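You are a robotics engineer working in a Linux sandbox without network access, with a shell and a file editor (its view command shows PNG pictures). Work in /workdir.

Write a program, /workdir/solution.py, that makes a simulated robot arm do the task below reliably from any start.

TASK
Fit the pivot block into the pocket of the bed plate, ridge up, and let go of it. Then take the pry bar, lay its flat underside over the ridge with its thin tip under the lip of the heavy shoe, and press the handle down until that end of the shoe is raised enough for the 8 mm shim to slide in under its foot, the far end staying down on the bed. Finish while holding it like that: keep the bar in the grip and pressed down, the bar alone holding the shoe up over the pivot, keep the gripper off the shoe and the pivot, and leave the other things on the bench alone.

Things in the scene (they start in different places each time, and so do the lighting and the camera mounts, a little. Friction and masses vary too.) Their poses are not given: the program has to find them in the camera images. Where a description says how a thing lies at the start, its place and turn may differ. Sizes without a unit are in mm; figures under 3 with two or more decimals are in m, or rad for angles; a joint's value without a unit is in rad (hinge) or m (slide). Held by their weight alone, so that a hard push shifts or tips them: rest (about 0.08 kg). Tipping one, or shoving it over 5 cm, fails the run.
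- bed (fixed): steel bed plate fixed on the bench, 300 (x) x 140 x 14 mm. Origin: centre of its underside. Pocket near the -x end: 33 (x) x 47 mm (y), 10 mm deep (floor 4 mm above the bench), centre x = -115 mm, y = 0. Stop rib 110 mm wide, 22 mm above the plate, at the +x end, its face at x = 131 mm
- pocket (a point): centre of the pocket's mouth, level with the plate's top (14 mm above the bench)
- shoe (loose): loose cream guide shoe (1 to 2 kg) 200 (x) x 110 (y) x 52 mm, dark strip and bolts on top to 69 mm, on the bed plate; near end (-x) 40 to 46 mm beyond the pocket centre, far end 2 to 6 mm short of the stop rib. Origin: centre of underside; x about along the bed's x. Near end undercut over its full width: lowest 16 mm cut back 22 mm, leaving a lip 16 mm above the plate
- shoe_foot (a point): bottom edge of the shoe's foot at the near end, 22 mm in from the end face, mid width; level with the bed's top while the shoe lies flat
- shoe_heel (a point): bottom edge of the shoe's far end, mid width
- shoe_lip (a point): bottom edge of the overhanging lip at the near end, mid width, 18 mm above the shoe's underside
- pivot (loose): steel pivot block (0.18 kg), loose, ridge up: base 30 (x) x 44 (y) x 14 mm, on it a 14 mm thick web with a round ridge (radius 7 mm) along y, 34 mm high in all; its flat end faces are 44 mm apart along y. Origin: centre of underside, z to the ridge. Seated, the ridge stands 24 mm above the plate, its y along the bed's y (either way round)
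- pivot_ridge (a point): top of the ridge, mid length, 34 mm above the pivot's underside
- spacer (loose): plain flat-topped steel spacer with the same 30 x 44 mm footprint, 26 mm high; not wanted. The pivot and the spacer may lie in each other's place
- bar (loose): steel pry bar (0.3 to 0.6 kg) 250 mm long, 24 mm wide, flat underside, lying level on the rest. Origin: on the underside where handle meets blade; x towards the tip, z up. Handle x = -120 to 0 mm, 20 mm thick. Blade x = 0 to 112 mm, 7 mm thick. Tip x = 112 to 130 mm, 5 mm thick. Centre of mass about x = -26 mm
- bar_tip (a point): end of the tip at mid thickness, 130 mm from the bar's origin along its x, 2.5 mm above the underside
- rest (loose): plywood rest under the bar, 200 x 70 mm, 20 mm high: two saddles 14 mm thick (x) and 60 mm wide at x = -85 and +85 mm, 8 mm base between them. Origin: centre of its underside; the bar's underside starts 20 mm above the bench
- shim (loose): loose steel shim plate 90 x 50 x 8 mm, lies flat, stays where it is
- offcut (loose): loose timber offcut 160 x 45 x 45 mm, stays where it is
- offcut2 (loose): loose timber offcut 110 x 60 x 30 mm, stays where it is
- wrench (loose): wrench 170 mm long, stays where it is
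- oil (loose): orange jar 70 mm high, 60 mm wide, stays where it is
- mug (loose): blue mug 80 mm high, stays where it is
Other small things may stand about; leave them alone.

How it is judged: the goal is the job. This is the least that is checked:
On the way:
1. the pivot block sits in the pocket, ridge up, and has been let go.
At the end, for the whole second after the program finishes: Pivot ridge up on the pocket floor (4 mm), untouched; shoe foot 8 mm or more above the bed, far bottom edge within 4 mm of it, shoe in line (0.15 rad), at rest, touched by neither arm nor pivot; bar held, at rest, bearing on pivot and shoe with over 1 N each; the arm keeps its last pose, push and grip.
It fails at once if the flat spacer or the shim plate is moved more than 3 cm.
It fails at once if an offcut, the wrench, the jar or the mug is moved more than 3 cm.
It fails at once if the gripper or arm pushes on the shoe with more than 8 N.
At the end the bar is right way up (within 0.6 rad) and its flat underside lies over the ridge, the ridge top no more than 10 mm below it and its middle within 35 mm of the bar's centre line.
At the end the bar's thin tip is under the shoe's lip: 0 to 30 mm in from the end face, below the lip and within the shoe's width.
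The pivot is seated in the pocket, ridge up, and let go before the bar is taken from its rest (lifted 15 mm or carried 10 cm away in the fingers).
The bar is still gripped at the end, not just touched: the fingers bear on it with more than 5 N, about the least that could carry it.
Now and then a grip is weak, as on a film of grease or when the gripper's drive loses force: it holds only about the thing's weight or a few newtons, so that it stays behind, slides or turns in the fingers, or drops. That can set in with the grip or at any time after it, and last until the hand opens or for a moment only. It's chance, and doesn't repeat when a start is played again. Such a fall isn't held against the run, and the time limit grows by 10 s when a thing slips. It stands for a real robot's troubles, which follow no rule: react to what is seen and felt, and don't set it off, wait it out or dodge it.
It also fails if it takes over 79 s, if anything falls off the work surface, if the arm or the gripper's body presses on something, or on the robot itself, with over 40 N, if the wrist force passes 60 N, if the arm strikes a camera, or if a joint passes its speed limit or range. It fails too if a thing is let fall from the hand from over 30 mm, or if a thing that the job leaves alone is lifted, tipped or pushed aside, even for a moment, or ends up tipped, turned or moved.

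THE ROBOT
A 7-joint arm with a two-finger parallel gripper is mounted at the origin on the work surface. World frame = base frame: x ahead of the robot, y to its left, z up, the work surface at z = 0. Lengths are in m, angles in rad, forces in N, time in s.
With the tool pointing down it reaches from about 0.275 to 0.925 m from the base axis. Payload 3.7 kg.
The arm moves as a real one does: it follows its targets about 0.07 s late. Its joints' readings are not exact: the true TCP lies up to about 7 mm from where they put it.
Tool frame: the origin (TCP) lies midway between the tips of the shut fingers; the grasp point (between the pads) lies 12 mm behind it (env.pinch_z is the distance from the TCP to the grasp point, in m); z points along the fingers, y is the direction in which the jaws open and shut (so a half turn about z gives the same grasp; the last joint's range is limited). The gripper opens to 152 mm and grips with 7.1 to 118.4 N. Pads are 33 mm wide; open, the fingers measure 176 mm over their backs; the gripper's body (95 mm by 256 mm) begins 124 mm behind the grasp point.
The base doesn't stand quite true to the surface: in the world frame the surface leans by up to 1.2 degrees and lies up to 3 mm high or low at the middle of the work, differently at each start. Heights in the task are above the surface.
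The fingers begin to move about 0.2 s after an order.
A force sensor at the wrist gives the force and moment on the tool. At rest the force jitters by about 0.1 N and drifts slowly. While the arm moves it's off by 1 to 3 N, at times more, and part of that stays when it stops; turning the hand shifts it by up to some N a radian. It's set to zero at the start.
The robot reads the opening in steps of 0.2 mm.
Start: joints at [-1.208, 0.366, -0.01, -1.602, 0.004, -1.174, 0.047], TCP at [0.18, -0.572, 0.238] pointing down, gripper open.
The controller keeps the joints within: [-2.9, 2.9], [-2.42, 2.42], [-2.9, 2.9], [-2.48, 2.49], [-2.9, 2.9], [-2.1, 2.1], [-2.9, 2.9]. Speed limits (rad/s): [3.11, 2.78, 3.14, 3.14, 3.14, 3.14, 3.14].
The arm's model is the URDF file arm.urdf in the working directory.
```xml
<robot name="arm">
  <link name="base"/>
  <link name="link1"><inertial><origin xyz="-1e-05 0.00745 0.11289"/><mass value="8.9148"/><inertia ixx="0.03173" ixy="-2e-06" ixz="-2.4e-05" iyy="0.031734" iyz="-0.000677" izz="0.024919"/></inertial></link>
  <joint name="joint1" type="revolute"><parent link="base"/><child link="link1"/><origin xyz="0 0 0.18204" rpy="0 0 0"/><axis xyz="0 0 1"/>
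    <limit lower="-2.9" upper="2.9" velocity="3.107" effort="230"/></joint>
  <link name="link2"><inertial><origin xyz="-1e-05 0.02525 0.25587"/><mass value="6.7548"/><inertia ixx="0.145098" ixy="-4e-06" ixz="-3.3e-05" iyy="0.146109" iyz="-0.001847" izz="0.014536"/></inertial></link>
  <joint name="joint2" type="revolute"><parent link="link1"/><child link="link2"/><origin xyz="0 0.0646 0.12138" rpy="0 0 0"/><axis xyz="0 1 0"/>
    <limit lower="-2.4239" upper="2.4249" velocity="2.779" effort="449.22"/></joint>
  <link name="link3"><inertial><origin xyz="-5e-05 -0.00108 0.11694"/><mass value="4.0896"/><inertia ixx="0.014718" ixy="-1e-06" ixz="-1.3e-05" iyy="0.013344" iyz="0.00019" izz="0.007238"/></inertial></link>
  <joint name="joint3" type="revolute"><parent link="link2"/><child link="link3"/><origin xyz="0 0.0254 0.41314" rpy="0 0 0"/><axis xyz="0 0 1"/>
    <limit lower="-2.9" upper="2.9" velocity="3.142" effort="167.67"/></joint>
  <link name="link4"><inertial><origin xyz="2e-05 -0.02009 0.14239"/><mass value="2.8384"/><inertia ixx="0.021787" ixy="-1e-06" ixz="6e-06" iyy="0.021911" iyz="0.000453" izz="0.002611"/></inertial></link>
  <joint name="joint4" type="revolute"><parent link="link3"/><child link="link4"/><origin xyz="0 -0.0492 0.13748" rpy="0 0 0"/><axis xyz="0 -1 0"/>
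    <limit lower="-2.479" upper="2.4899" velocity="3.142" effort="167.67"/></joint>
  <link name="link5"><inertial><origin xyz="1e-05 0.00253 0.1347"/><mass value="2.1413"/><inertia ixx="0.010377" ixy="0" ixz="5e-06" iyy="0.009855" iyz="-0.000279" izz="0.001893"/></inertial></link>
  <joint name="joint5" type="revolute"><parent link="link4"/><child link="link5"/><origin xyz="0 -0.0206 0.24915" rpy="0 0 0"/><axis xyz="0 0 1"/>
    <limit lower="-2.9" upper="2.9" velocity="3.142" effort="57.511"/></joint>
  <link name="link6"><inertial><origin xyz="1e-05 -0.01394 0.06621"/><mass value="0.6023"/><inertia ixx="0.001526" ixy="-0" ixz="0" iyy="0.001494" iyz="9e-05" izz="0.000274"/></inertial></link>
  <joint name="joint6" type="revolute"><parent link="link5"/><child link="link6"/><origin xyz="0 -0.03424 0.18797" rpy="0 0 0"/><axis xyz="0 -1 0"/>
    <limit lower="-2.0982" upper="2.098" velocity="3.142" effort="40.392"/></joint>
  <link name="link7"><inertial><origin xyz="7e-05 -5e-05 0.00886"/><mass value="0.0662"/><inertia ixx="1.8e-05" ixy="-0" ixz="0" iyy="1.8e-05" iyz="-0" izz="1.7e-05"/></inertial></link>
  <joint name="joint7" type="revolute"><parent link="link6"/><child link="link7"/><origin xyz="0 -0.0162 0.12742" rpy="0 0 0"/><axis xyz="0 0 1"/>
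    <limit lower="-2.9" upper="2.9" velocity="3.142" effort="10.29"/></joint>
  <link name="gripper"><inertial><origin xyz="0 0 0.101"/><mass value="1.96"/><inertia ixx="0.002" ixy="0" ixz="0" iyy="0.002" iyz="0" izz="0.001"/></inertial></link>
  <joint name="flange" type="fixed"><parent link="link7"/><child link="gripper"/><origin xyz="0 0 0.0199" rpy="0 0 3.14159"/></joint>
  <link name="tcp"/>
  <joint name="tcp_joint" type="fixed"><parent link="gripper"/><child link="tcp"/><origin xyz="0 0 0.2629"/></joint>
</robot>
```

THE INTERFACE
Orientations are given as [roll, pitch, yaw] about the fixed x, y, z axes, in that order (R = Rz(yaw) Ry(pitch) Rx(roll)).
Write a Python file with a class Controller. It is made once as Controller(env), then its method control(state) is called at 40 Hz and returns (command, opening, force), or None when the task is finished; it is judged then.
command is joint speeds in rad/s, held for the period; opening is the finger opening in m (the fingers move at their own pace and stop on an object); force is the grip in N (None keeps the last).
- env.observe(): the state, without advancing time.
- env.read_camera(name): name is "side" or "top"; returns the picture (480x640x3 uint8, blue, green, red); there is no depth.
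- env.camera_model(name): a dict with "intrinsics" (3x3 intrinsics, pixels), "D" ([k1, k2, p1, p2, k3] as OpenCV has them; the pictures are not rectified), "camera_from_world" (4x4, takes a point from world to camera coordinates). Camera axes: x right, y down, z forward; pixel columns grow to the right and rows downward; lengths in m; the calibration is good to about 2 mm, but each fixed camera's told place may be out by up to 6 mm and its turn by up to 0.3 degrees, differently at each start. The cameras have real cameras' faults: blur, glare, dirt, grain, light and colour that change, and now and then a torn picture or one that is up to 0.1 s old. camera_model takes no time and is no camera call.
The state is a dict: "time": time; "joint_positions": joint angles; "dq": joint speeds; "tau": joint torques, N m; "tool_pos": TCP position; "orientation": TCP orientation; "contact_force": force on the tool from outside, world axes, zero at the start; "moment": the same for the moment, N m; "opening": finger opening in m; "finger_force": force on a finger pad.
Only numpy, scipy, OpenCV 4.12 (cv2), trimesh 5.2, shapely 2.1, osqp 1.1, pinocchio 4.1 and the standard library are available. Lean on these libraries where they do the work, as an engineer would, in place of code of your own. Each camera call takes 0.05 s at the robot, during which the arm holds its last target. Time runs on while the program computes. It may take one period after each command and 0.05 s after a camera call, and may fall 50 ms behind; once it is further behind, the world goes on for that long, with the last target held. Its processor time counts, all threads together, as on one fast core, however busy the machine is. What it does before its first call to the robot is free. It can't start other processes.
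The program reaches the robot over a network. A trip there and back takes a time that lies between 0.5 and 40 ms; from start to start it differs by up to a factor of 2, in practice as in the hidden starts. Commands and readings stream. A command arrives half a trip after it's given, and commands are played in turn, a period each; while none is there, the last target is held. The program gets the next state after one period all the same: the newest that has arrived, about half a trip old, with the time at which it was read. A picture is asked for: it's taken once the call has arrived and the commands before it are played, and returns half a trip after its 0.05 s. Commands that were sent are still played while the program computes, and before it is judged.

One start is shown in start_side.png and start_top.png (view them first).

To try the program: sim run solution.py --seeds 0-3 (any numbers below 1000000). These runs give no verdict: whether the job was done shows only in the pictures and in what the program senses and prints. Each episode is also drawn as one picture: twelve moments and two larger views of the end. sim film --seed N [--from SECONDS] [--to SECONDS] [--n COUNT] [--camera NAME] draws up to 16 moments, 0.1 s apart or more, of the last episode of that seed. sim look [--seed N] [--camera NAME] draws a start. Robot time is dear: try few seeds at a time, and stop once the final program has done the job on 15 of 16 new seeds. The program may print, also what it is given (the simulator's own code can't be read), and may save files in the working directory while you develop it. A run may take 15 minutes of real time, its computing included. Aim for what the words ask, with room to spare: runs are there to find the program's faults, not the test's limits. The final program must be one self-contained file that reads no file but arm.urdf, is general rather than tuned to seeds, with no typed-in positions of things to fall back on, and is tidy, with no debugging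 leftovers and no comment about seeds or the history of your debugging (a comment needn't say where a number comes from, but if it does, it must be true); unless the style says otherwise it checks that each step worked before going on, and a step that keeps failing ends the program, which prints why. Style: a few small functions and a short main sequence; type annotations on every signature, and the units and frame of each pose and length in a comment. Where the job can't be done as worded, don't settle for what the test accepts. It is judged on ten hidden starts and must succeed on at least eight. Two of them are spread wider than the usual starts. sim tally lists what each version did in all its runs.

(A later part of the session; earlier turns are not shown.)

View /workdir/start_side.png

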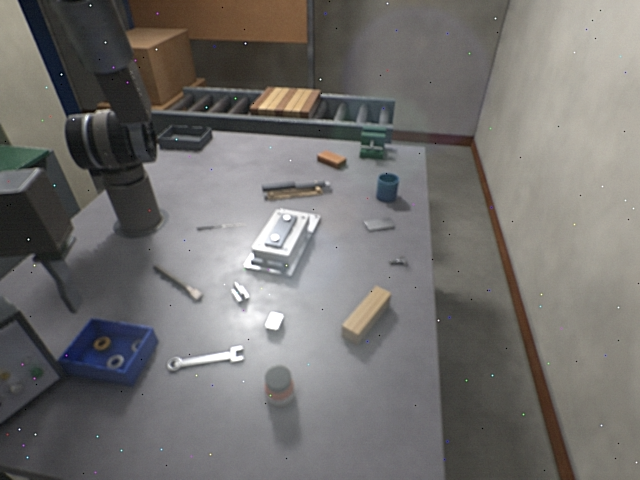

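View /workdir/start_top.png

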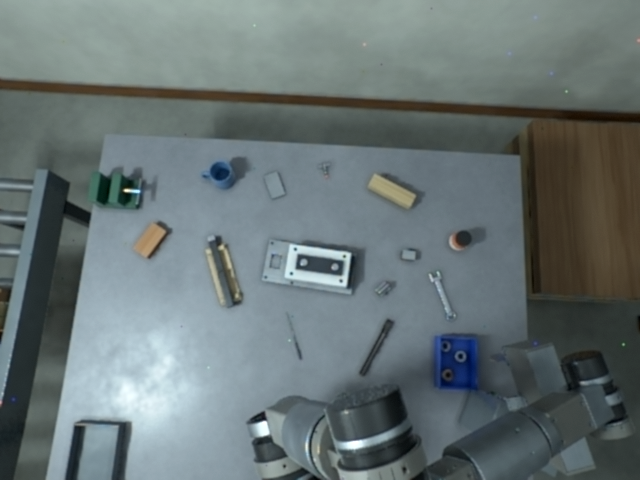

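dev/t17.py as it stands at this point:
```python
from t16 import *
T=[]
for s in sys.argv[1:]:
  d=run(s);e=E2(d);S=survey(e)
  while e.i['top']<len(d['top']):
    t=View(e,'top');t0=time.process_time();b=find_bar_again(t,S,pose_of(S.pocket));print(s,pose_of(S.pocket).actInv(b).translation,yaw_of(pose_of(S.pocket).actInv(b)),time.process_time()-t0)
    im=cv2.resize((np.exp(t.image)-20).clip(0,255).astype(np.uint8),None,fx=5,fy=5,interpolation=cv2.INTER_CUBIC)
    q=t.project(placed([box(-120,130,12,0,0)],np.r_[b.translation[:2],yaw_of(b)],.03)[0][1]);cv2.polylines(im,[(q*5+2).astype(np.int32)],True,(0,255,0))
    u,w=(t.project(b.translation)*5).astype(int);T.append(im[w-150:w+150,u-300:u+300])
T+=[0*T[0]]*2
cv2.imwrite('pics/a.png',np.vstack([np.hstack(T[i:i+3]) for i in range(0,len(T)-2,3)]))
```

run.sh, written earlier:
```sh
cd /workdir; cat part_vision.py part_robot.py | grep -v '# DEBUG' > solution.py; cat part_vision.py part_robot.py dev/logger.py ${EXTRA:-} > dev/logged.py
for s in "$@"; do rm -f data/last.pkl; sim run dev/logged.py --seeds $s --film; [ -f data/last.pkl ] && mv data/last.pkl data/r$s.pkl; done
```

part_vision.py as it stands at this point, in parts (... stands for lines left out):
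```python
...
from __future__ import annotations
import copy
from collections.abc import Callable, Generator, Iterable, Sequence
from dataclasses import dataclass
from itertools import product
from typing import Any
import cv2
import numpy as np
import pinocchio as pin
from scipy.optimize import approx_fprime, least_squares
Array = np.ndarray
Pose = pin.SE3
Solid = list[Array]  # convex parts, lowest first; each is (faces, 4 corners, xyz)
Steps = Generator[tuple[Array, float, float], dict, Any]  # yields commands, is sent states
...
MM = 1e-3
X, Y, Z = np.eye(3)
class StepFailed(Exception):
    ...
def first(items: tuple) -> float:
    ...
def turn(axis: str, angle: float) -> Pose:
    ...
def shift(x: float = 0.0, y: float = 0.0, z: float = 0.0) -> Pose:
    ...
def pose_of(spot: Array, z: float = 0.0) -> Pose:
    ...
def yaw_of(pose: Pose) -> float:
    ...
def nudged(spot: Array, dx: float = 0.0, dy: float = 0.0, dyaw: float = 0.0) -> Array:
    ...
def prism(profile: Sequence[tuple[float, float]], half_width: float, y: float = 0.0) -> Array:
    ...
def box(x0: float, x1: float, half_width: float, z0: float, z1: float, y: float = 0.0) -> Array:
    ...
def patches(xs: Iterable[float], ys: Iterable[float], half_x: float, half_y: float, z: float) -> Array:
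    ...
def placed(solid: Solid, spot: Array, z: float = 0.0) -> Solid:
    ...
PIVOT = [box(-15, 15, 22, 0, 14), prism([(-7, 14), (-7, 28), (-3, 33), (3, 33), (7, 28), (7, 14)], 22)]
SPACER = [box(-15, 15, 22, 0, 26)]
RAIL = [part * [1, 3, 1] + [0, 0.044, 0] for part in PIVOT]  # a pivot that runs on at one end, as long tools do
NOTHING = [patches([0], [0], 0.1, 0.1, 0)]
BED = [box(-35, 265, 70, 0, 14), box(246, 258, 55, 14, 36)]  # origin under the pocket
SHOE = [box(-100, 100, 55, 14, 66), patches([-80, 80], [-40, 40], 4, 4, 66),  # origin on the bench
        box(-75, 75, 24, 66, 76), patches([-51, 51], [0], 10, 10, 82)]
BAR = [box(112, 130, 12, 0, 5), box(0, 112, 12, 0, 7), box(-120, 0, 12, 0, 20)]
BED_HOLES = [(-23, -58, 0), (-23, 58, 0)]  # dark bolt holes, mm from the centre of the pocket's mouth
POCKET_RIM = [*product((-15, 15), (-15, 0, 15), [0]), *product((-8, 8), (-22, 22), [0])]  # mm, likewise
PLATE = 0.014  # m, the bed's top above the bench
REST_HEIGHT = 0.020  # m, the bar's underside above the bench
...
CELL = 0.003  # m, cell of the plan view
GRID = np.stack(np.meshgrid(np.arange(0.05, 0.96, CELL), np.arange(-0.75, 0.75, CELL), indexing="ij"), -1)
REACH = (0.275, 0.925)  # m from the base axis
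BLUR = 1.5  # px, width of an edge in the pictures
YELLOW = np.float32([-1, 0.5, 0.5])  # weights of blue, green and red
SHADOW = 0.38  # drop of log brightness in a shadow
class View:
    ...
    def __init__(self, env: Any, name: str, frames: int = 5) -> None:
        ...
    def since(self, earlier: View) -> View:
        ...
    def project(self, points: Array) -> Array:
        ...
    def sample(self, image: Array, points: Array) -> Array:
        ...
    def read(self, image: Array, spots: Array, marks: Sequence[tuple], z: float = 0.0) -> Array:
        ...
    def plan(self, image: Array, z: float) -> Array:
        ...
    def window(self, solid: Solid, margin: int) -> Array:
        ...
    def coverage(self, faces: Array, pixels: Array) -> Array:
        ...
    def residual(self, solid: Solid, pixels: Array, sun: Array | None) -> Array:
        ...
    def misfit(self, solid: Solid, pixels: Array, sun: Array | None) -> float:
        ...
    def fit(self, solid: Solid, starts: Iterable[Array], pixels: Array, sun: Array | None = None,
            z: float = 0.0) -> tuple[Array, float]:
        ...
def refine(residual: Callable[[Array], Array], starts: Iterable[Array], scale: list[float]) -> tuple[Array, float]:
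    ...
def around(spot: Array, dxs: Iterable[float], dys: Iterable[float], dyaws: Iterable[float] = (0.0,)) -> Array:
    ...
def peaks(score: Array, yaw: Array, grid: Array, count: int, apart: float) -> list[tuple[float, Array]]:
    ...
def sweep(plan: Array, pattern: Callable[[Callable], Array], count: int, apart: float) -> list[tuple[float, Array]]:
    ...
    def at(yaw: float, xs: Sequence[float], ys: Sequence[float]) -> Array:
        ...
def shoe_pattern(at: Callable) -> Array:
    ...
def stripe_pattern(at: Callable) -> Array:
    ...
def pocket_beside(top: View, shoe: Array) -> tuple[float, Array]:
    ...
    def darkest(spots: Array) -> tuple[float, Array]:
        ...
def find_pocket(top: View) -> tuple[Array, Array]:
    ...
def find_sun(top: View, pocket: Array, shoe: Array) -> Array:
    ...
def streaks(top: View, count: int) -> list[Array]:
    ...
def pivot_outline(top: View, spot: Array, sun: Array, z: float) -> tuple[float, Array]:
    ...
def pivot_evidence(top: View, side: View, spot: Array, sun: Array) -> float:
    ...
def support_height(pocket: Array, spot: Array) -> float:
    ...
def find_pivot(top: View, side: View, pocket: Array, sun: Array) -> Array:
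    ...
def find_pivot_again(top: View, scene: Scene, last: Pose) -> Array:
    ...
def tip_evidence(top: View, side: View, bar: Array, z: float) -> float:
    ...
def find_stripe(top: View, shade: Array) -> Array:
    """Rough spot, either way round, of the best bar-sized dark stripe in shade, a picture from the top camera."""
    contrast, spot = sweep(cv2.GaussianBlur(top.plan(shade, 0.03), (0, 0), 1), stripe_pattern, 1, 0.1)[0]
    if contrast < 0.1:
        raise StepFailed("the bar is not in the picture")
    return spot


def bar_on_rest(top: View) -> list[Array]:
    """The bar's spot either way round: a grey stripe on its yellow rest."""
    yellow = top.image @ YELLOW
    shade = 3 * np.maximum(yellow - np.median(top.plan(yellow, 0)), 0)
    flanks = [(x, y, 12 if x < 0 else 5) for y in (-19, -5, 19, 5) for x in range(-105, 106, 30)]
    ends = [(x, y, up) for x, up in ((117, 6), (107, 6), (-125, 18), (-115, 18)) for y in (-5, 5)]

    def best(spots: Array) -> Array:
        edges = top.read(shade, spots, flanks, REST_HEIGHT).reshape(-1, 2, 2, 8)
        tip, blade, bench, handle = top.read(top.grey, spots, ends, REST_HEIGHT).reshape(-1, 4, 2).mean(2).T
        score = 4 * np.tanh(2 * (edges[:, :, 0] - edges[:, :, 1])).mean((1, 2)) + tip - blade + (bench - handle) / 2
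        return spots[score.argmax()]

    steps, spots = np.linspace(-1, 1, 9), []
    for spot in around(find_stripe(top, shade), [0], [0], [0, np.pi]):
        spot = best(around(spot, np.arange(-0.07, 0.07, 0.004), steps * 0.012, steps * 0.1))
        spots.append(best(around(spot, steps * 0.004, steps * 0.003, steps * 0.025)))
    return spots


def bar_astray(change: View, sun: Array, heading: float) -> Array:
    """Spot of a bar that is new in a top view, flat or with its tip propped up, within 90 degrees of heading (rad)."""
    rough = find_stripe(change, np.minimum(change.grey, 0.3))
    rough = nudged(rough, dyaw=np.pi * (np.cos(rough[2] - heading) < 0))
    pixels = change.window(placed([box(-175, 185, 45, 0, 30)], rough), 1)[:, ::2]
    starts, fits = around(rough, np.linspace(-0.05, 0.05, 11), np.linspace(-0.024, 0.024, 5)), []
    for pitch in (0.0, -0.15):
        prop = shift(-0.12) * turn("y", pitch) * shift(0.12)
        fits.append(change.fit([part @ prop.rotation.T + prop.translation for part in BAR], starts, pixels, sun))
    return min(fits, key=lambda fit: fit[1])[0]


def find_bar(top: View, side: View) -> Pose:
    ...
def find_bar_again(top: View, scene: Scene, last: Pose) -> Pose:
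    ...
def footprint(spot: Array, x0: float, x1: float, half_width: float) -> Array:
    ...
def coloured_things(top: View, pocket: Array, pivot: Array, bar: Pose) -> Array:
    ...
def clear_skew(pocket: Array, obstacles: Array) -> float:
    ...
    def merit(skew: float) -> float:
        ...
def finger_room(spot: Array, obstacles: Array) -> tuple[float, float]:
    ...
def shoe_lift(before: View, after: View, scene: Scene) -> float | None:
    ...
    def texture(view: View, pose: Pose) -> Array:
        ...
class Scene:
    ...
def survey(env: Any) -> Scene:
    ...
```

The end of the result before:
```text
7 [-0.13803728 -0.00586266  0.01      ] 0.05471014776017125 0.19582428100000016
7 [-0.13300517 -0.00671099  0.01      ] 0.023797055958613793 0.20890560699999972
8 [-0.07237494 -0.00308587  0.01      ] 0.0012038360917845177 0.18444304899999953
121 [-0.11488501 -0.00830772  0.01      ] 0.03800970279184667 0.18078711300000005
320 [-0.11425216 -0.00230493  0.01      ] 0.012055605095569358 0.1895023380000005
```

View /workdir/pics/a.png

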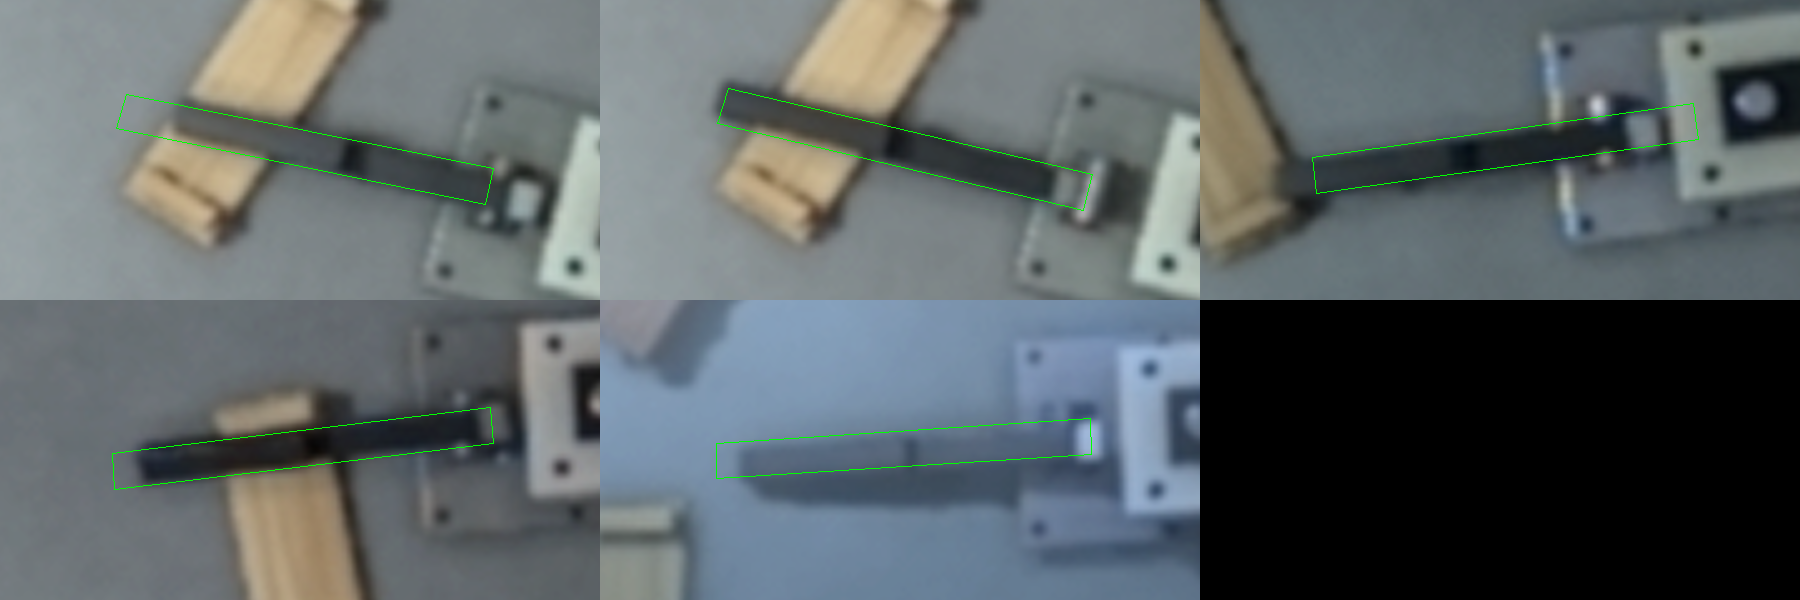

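```bash
cd /workdir && python3 - <<'E'
s=open('part_vision.py').read()
def rep(a,b):
    global s
    assert s.count(a)==1,a
    s=s.replace(a,b)
rep("    ends = [(x, y, up) for x, up in ((117, 6), (107, 6), (-125, 18), (-115, 18)) for y in (-5, 5)]\n","")
rep('''        tip, blade, bench, handle = top.read(top.grey, spots, ends, REST_HEIGHT).reshape(-1, 4, 2).mean(2).T
        score = 4 * np.tanh(2 * (edges[:, :, 0] - edges[:, :, 1])).mean((1, 2)) + tip - blade + (bench - handle) / 2
''','''        score = 4 * np.tanh(2 * (edges[:, :, 0] - edges[:, :, 1])).mean((1, 2)) + end_contrast(top, spots)
''')
rep("def bar_on_rest(",'''def end_contrast(top: View, spots: Array) -> Array:
    """For a bar at each spot, how much its tip outshines its blade, and the bench its handle's end."""
    ends = [(x, y, up) for x, up in ((117, 6), (107, 6), (-125, 18), (-115, 18)) for y in (-5, 5)]
    tip, blade, bench, handle = top.read(top.grey, spots, ends, REST_HEIGHT).reshape(-1, 4, 2).mean(2).T
    return tip - blade + (bench - handle) / 2


def bar_on_rest(''')
rep('''    return min(fits, key=lambda fit: fit[1])[0]
''','''    line = around(min(fits, key=lambda fit: fit[1])[0], np.arange(-0.05, 0.05, 0.001), [0])
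    return line[end_contrast(change, line).argmax()]
''')
open('part_vision.py','w').write(s)
E
OPENBLAS_NUM_THREADS=1 python3 dev/t17.py 7 8 121 320
```

View /workdir/pics/a.png

```text
7 [-0.10508665 -0.00405813  0.01      ] 0.05471014776017125 0.19105483199999984
7 [-0.13800376 -0.00682996  0.01      ] 0.023797055958613793 0.18862127000000006
8 [-0.10037492 -0.00311958  0.01      ] 0.0012038360917845177 0.18473928999999956
121 [-0.10489223 -0.00792771  0.01      ] 0.03800970279184667 0.18545917900000042
320 [-0.10525281 -0.00219643  0.01      ] 0.012055605095569358 0.20224259499999953
```

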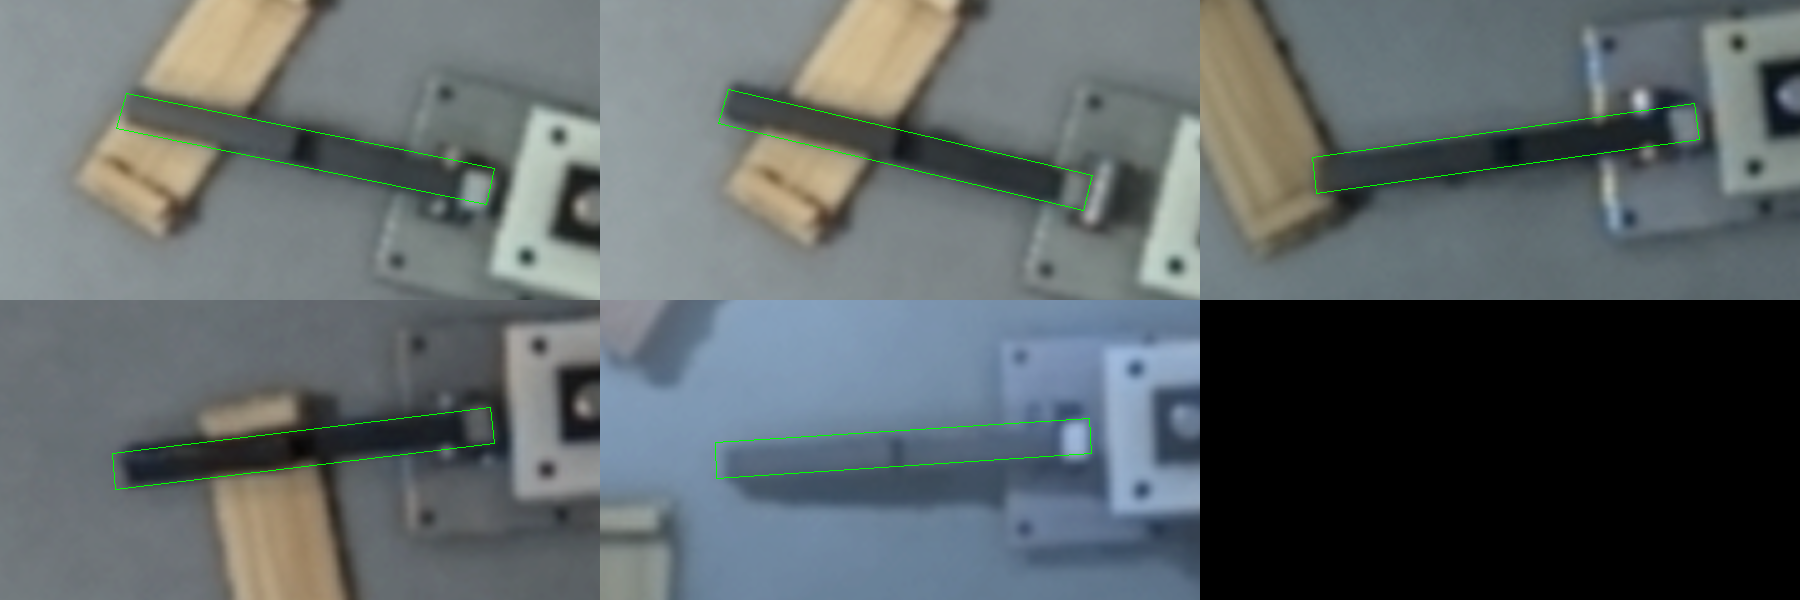

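```bash
cd /workdir && bash dev/run.sh; cp dev/sc.pkl dev/sc_old.pkl; rm dev/sc.pkl; OPENBLAS_NUM_THREADS=1 python3 dev/kin.py | tail -2; python3 -c "
import pickle,numpy as np
a,b=[pickle.load(open(f,'rb')) for f in('dev/sc.pkl','dev/sc_old.pkl')]
print(max(np.abs(np.hstack(x)-np.hstack(y)).max() for x,y in zip(a,b)))"; awk 'length>120' solution.py; echo "weak lay_on_ridge/touch 1" > dev/fault.txt; EXTRA=dev/fault.py bash dev/run.sh 320
```

```text
seen [1.208 0.984 0.01  2.238 0.69  1.451 2.429] 0.6801966809696262
wide [1.208 1.097 0.01  2.349 0.748 1.593 2.617] 0.7000000000000008
0.0
seed 320: ran (73.33 s, 2.65 s of it while the program computed)
  peaks (forces smoothed over 0.04 s; joint_speed as a share of its limit): {'wrist_N': 10.81, 'joint_speed': 0.61}
  printed:
    seat 0.00979605179290629 [ 0.0004  0.0001 -0.0098]
    offset [ 0.0039 -0.0011  0.0043] 25.1 [0.378  0.4748 0.02  ] 0.012499999999999999
    handle [ 0.8068 -1.0877 33.4646]
    FAULT weak 34.425
    Trying again: the grip is unsound, with 7 N at 24.0 mm.
    offset [ 0.0039 -0.0011  0.0043] 43.2 [0.518  0.2873 0.01  ] -1.47760046417078
    handle [-0.1381 -0.006  37.8376]
    pitch -9.413201349445355
    gap -0.00046514956656133234
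    reach 0.0616236619489602 0.0005444660118871002
    push 9.383631368886299 9.55222932567349 -0.0014824894398820106
    lift 0.94039434 0.017
    Holding the handle down with 10 N; the foot is seen 17 mm up.
seed 320 drawn, picture: /workdir/pics/film_96_320.png
1 run
```

```bash
cd /workdir && grep -c DEBUG solution.py; sim run solution.py --seeds 400-403 | grep -v drawn; sim run solution.py --seeds 404-407 | grep -v drawn
```

```text
0
seed 400: ran (45.98 s, 2.0 s of it while the program computed)
  peaks (forces smoothed over 0.04 s; joint_speed as a share of its limit): {'wrist_N': 10.51, 'joint_speed': 0.47}
  printed:
    Holding the handle down with 10 N; the foot is seen 14 mm up.
seed 401: ran (50.48 s, 2.3 s of it while the program computed)
  peaks (forces smoothed over 0.04 s; joint_speed as a share of its limit): {'wrist_N': 11.94, 'joint_speed': 0.6}
  printed:
    Holding the handle down with 9 N; the foot is seen 16 mm up.
seed 402: ran (48.08 s, 1.86 s of it while the program computed)
  peaks (forces smoothed over 0.04 s; joint_speed as a share of its limit): {'wrist_N': 11.73, 'joint_speed': 0.51}
  printed:
    Holding the handle down with 9 N; the foot is seen 15 mm up.
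seed 403: ran (48.11 s, 1.83 s of it while the program computed)
  peaks (forces smoothed over 0.04 s; joint_speed as a share of its limit): {'wrist_N': 10.08, 'joint_speed': 0.59}
  printed:
    Holding the handle down with 11 N; the camera cannot tell the lift.
4 run
seed 404: ran (52.26 s, 1.93 s of it while the program computed)
  peaks (forces smoothed over 0.04 s; joint_speed as a share of its limit): {'wrist_N': 12.15, 'joint_speed': 0.59}
  printed:
    Holding the handle down with 10 N; the camera cannot tell the lift.
seed 405: ran (67.35 s, 2.07 s of it while the program computed)
  peaks (forces smoothed over 0.04 s; joint_speed as a share of its limit): {'wrist_N': 11.15, 'joint_speed': 0.59}
  printed:
    Trying again: the grip is unsound, with 0 N at 0.5 mm.
    Holding the handle down with 13 N; the foot is seen 14 mm up.
seed 406: ran (61.74 s, 1.85 s of it while the program computed)
  peaks (forces smoothed over 0.04 s; joint_speed as a share of its limit): {'wrist_N': 16.72, 'joint_speed': 0.61}
  printed:
    Trying again: the grip is unsound, with 22 N at 14.0 mm.
    Holding the handle down with 11 N; the foot is seen 11 mm up.
seed 407: ran (49.03 s, 1.35 s of it while the program computed)
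  peaks (forces smoothed over 0.04 s; joint_speed as a share of its limit): {'wrist_N': 10.32, 'joint_speed': 0.61}
  printed:
    Holding the handle down with 10 N; the foot is seen 14 mm up.
4 run
```

```bash
cd /workdir && sim run solution.py --seeds 408-411 | grep -v drawn; sim run solution.py --seeds 412-415 | grep -v drawn; sim tally | tail -3; ls pics/film_*_40[56].png
```

```text
seed 408: ran (50.31 s, 1.57 s of it while the program computed)
  peaks (forces smoothed over 0.04 s; joint_speed as a share of its limit): {'wrist_N': 13.64, 'joint_speed': 0.4}
  printed:
    Holding the handle down with 12 N; the foot is seen 11 mm up.
seed 409: ran (67.48 s, 2.77 s of it while the program computed)
  peaks (forces smoothed over 0.04 s; joint_speed as a share of its limit): {'wrist_N': 12.95, 'joint_speed': 0.59}
  printed:
    Trying again: the grip is unsound, with 24 N at 13.8 mm.
    Holding the handle down with 10 N; the foot is seen 14 mm up.
seed 410: ran (46.05 s, 1.62 s of it while the program computed)
  peaks (forces smoothed over 0.04 s; joint_speed as a share of its limit): {'wrist_N': 9.44, 'joint_speed': 0.62}
  printed:
    Holding the handle down with 11 N; the camera cannot tell the lift.
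seed 411: ran (15.38 s, 2.81 s of it while the program computed)
  peaks (forces smoothed over 0.04 s; joint_speed as a share of its limit): {'wrist_N': 3.37, 'joint_speed': 0.41}
  printed:
    Trying again: a joint would pass its range.
    Trying again: a joint would pass its range.
    Stopped: a joint would pass its range.
4 run
seed 412: ran (50.35 s, 1.41 s of it while the program computed)
  peaks (forces smoothed over 0.04 s; joint_speed as a share of its limit): {'wrist_N': 9.57, 'joint_speed': 0.61}
  printed:
    Holding the handle down with 11 N; the foot is seen 15 mm up.
seed 413: ran (47.63 s, 1.12 s of it while the program computed)
  peaks (forces smoothed over 0.04 s; joint_speed as a share of its limit): {'wrist_N': 8.45, 'joint_speed': 0.57}
  printed:
    Holding the handle down with 11 N; the foot is seen 12 mm up.
seed 414: ran (62.39 s, 1.65 s of it while the program computed)
  peaks (forces smoothed over 0.04 s; joint_speed as a share of its limit): {'wrist_N': 14.06, 'joint_speed': 0.53}
  printed:
    Trying again: the grip is unsound, with 67 N at 13.8 mm.
    Holding the handle down with 12 N; the foot is seen 16 mm up.
seed 415: ran (47.61 s, 1.97 s of it while the program computed)
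  peaks (forces smoothed over 0.04 s; joint_speed as a share of its limit): {'wrist_N': 10.02, 'joint_speed': 0.57}
  printed:
    Holding the handle down with 9 N; the camera cannot tell the lift.
4 run
version 22, dev/logged.py: 2 runs, on seeds 320; peak wrist force 11 N, highest fall 0 mm, largest shift of a thing to be left alone 1 mm
version 23, dev/logged.py: 1 runs, on seeds 320; peak wrist force 11 N, highest fall 0 mm, largest shift of a thing to be left alone 0 mm
version 24, solution.py as it stands: 16 runs, on seeds 400-415; peak wrist force 17 N, highest fall 0 mm, largest shift of a thing to be left alone 1 mm
pics/film_104_405.png
pics/film_104_406.png
```

```bash
cd /workdir && python3 - <<'E'
import cv2,glob,numpy as np
g=lambda s:cv2.imread(glob.glob(f'pics/film_*_{s}.png')[0])
cv2.imwrite('pics/a.png',np.vstack([g(411)[:225],g(411)[675:],g(405)]))
E
```

View /workdir/pics/a.png

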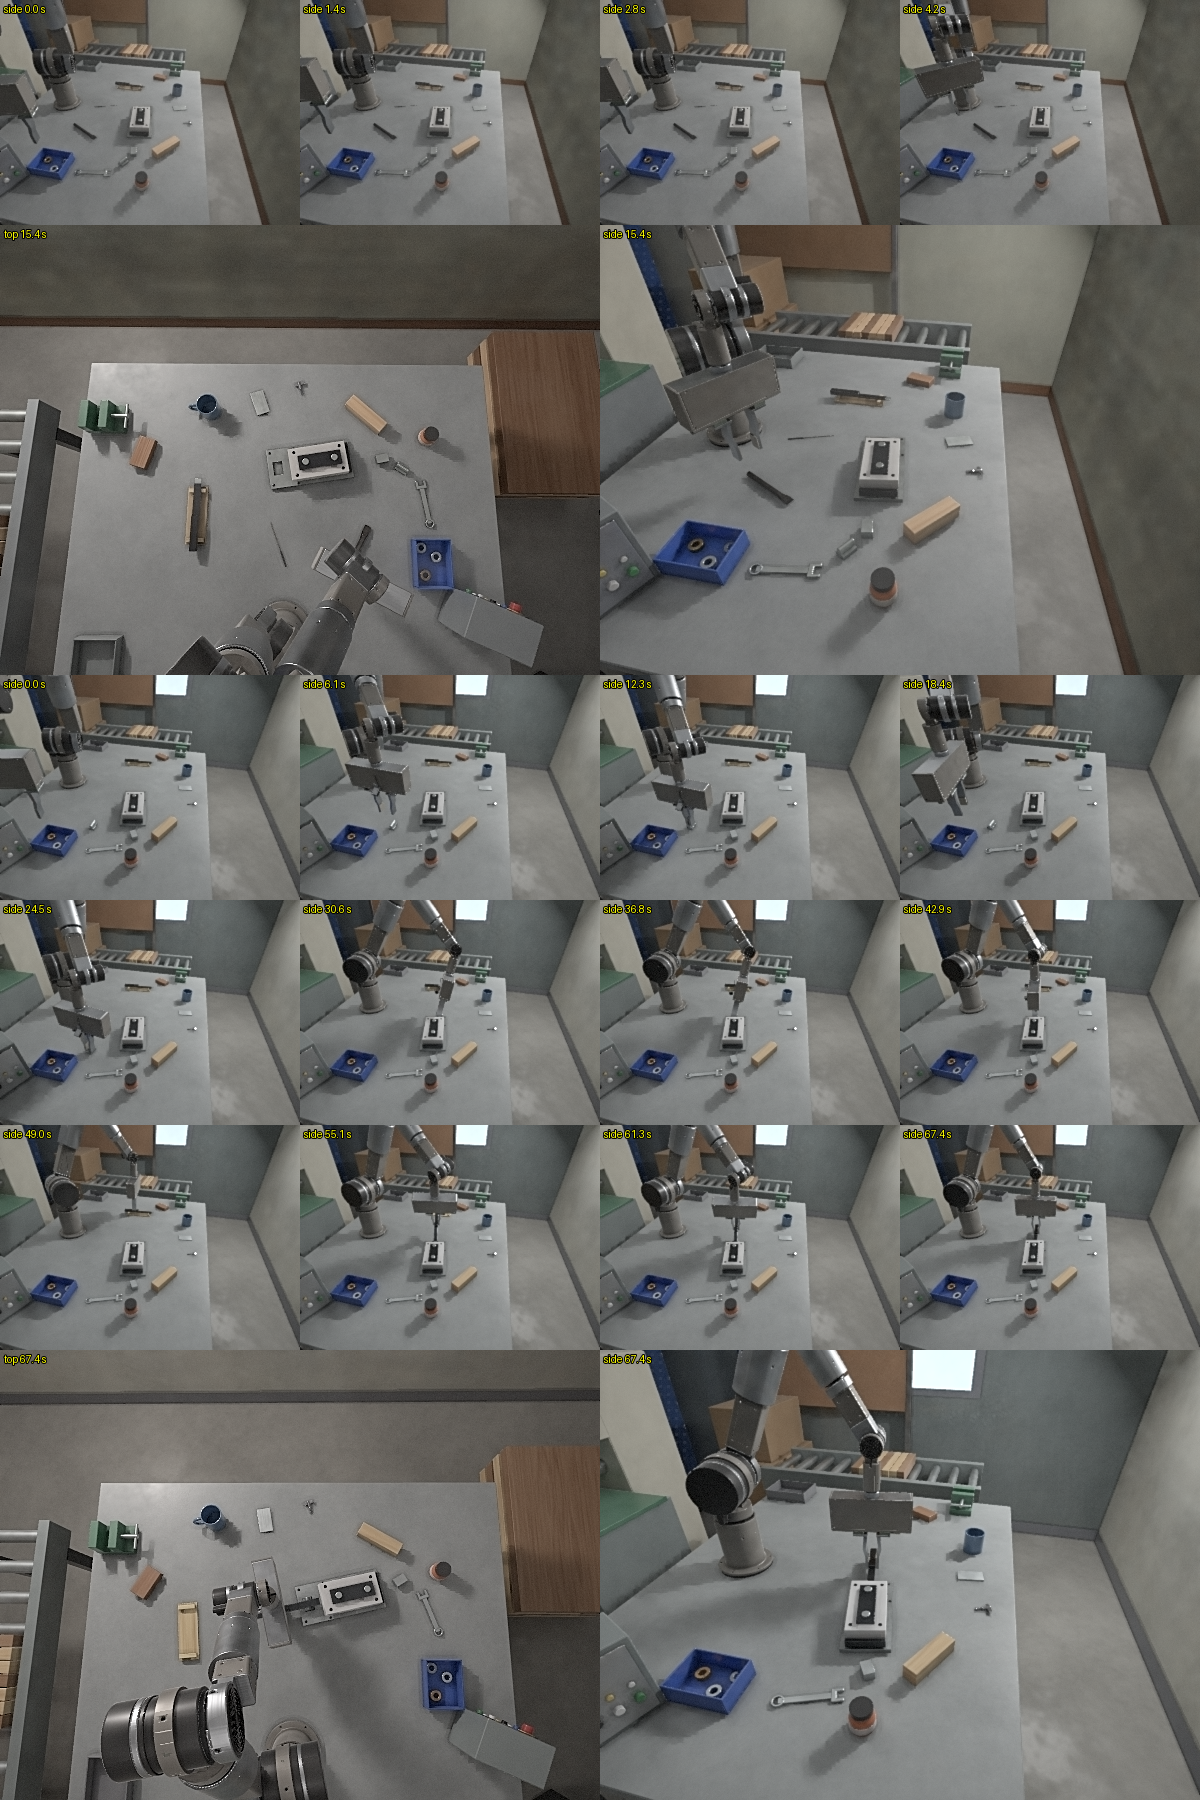

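```bash
cd /workdir && for p in 403:48.0 404:52.2 410:46.0 415:47.5; do s=${p%:*}; t=${p#*:}; sim film --seed $s --from $(python3 -c "print($t-7.3)") --to $t --n 2 --camera side; done; python3 - <<'E'
import cv2,glob,numpy as np
T=[cv2.imread(sorted(glob.glob(f'pics/part_*_{s}.png'))[-1]) for s in(403,404,410,415)];print([t.shape for t in T])
R=[]
for t in T:
    h=t.shape[0];w=h*4//3
    R.append(np.hstack([cv2.resize(t[int(.36*h):int(.66*h),k*w+int(.34*w):k*w+int(.6*w)],(440,380),interpolation=cv2.INTER_CUBIC) for k in(0,1)]))
im=np.vstack([np.hstack(R[:2]),np.hstack(R[2:])])
for y in range(0,760,40):im[y,::6]=(0,255,0)
cv2.imwrite('pics/a.png',im)
E
cat part_vision.py part_robot.py | grep -v '# DEBUG' | cmp - solution.py; grep -n -i "seed\|debug" solution.py; python3 - <<'E'
import ast,re
s=open('/workdir/solution.py').read();t=ast.parse(s)
for n in ast.walk(t):
    if isinstance(n,ast.FunctionDef):
        if n.returns is None or any(a.annotation is None and a.arg!='self' for a in n.args.args):print('unannotated',n.name)
        if len(re.findall(r'\b'+n.name+r'\b',s))<2:print('unused',n.name)
for n in t.body:
    if isinstance(n,ast.Assign):
        for x in ast.walk(n.targets[0]):
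            if isinstance(x,ast.Name) and len(re.findall(r'\b'+x.id+r'\b',s))<2:print('unused',x.id)
E
```

View /workdir/pics/a.png

```text
picture: /workdir/pics/part_5_403.png
picture: /workdir/pics/part_6_404.png
picture: /workdir/pics/part_7_410.png
picture: /workdir/pics/part_8_415.png
[(450, 1200, 3), (450, 1200, 3), (450, 1200, 3), (450, 1200, 3)]
unused X
unused Y
```

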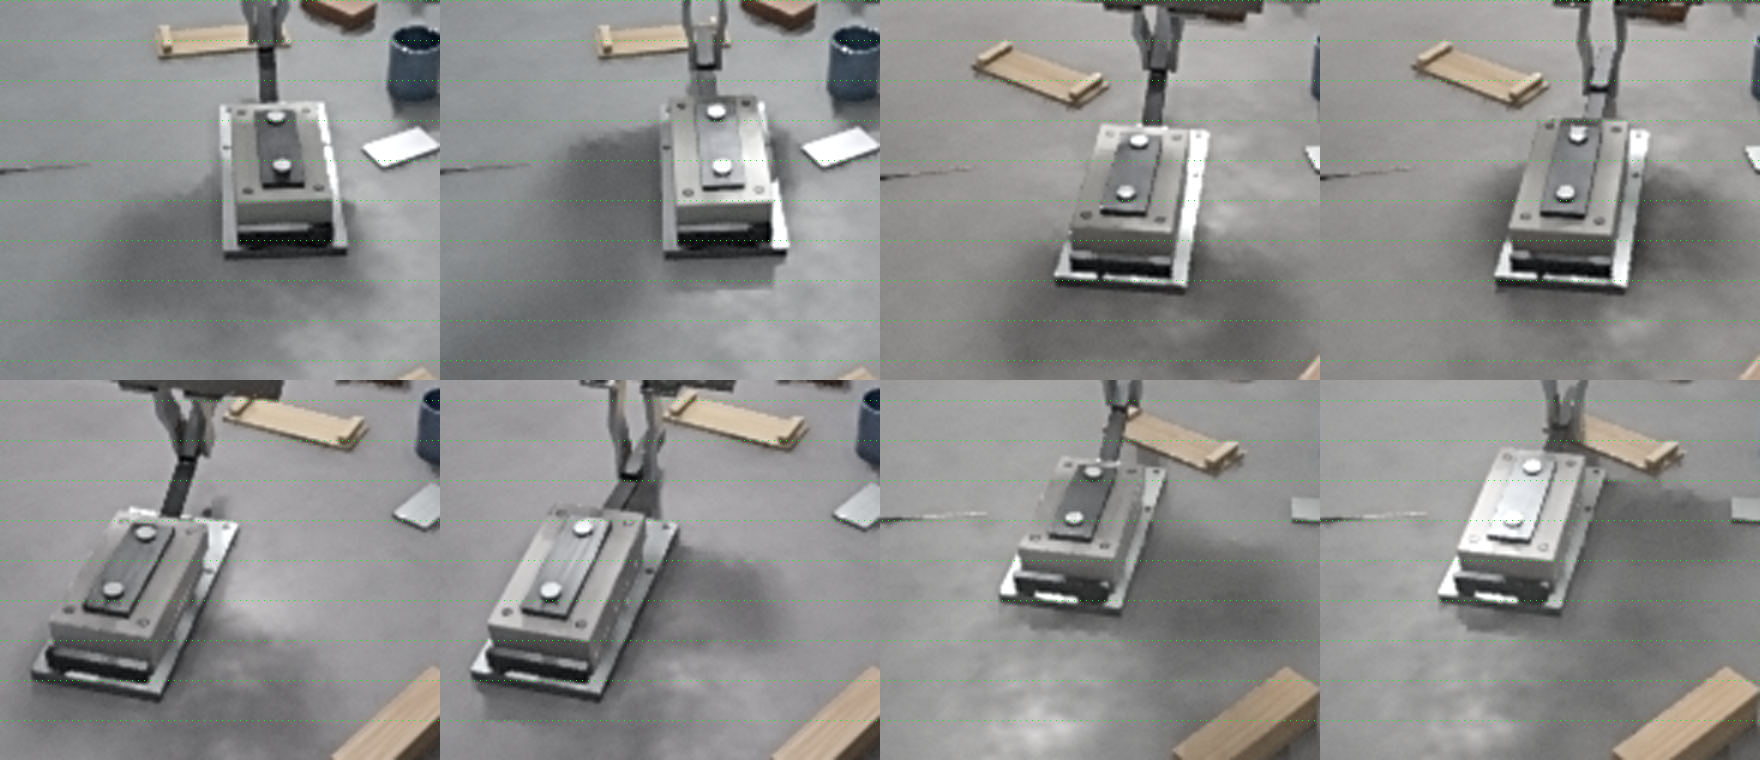

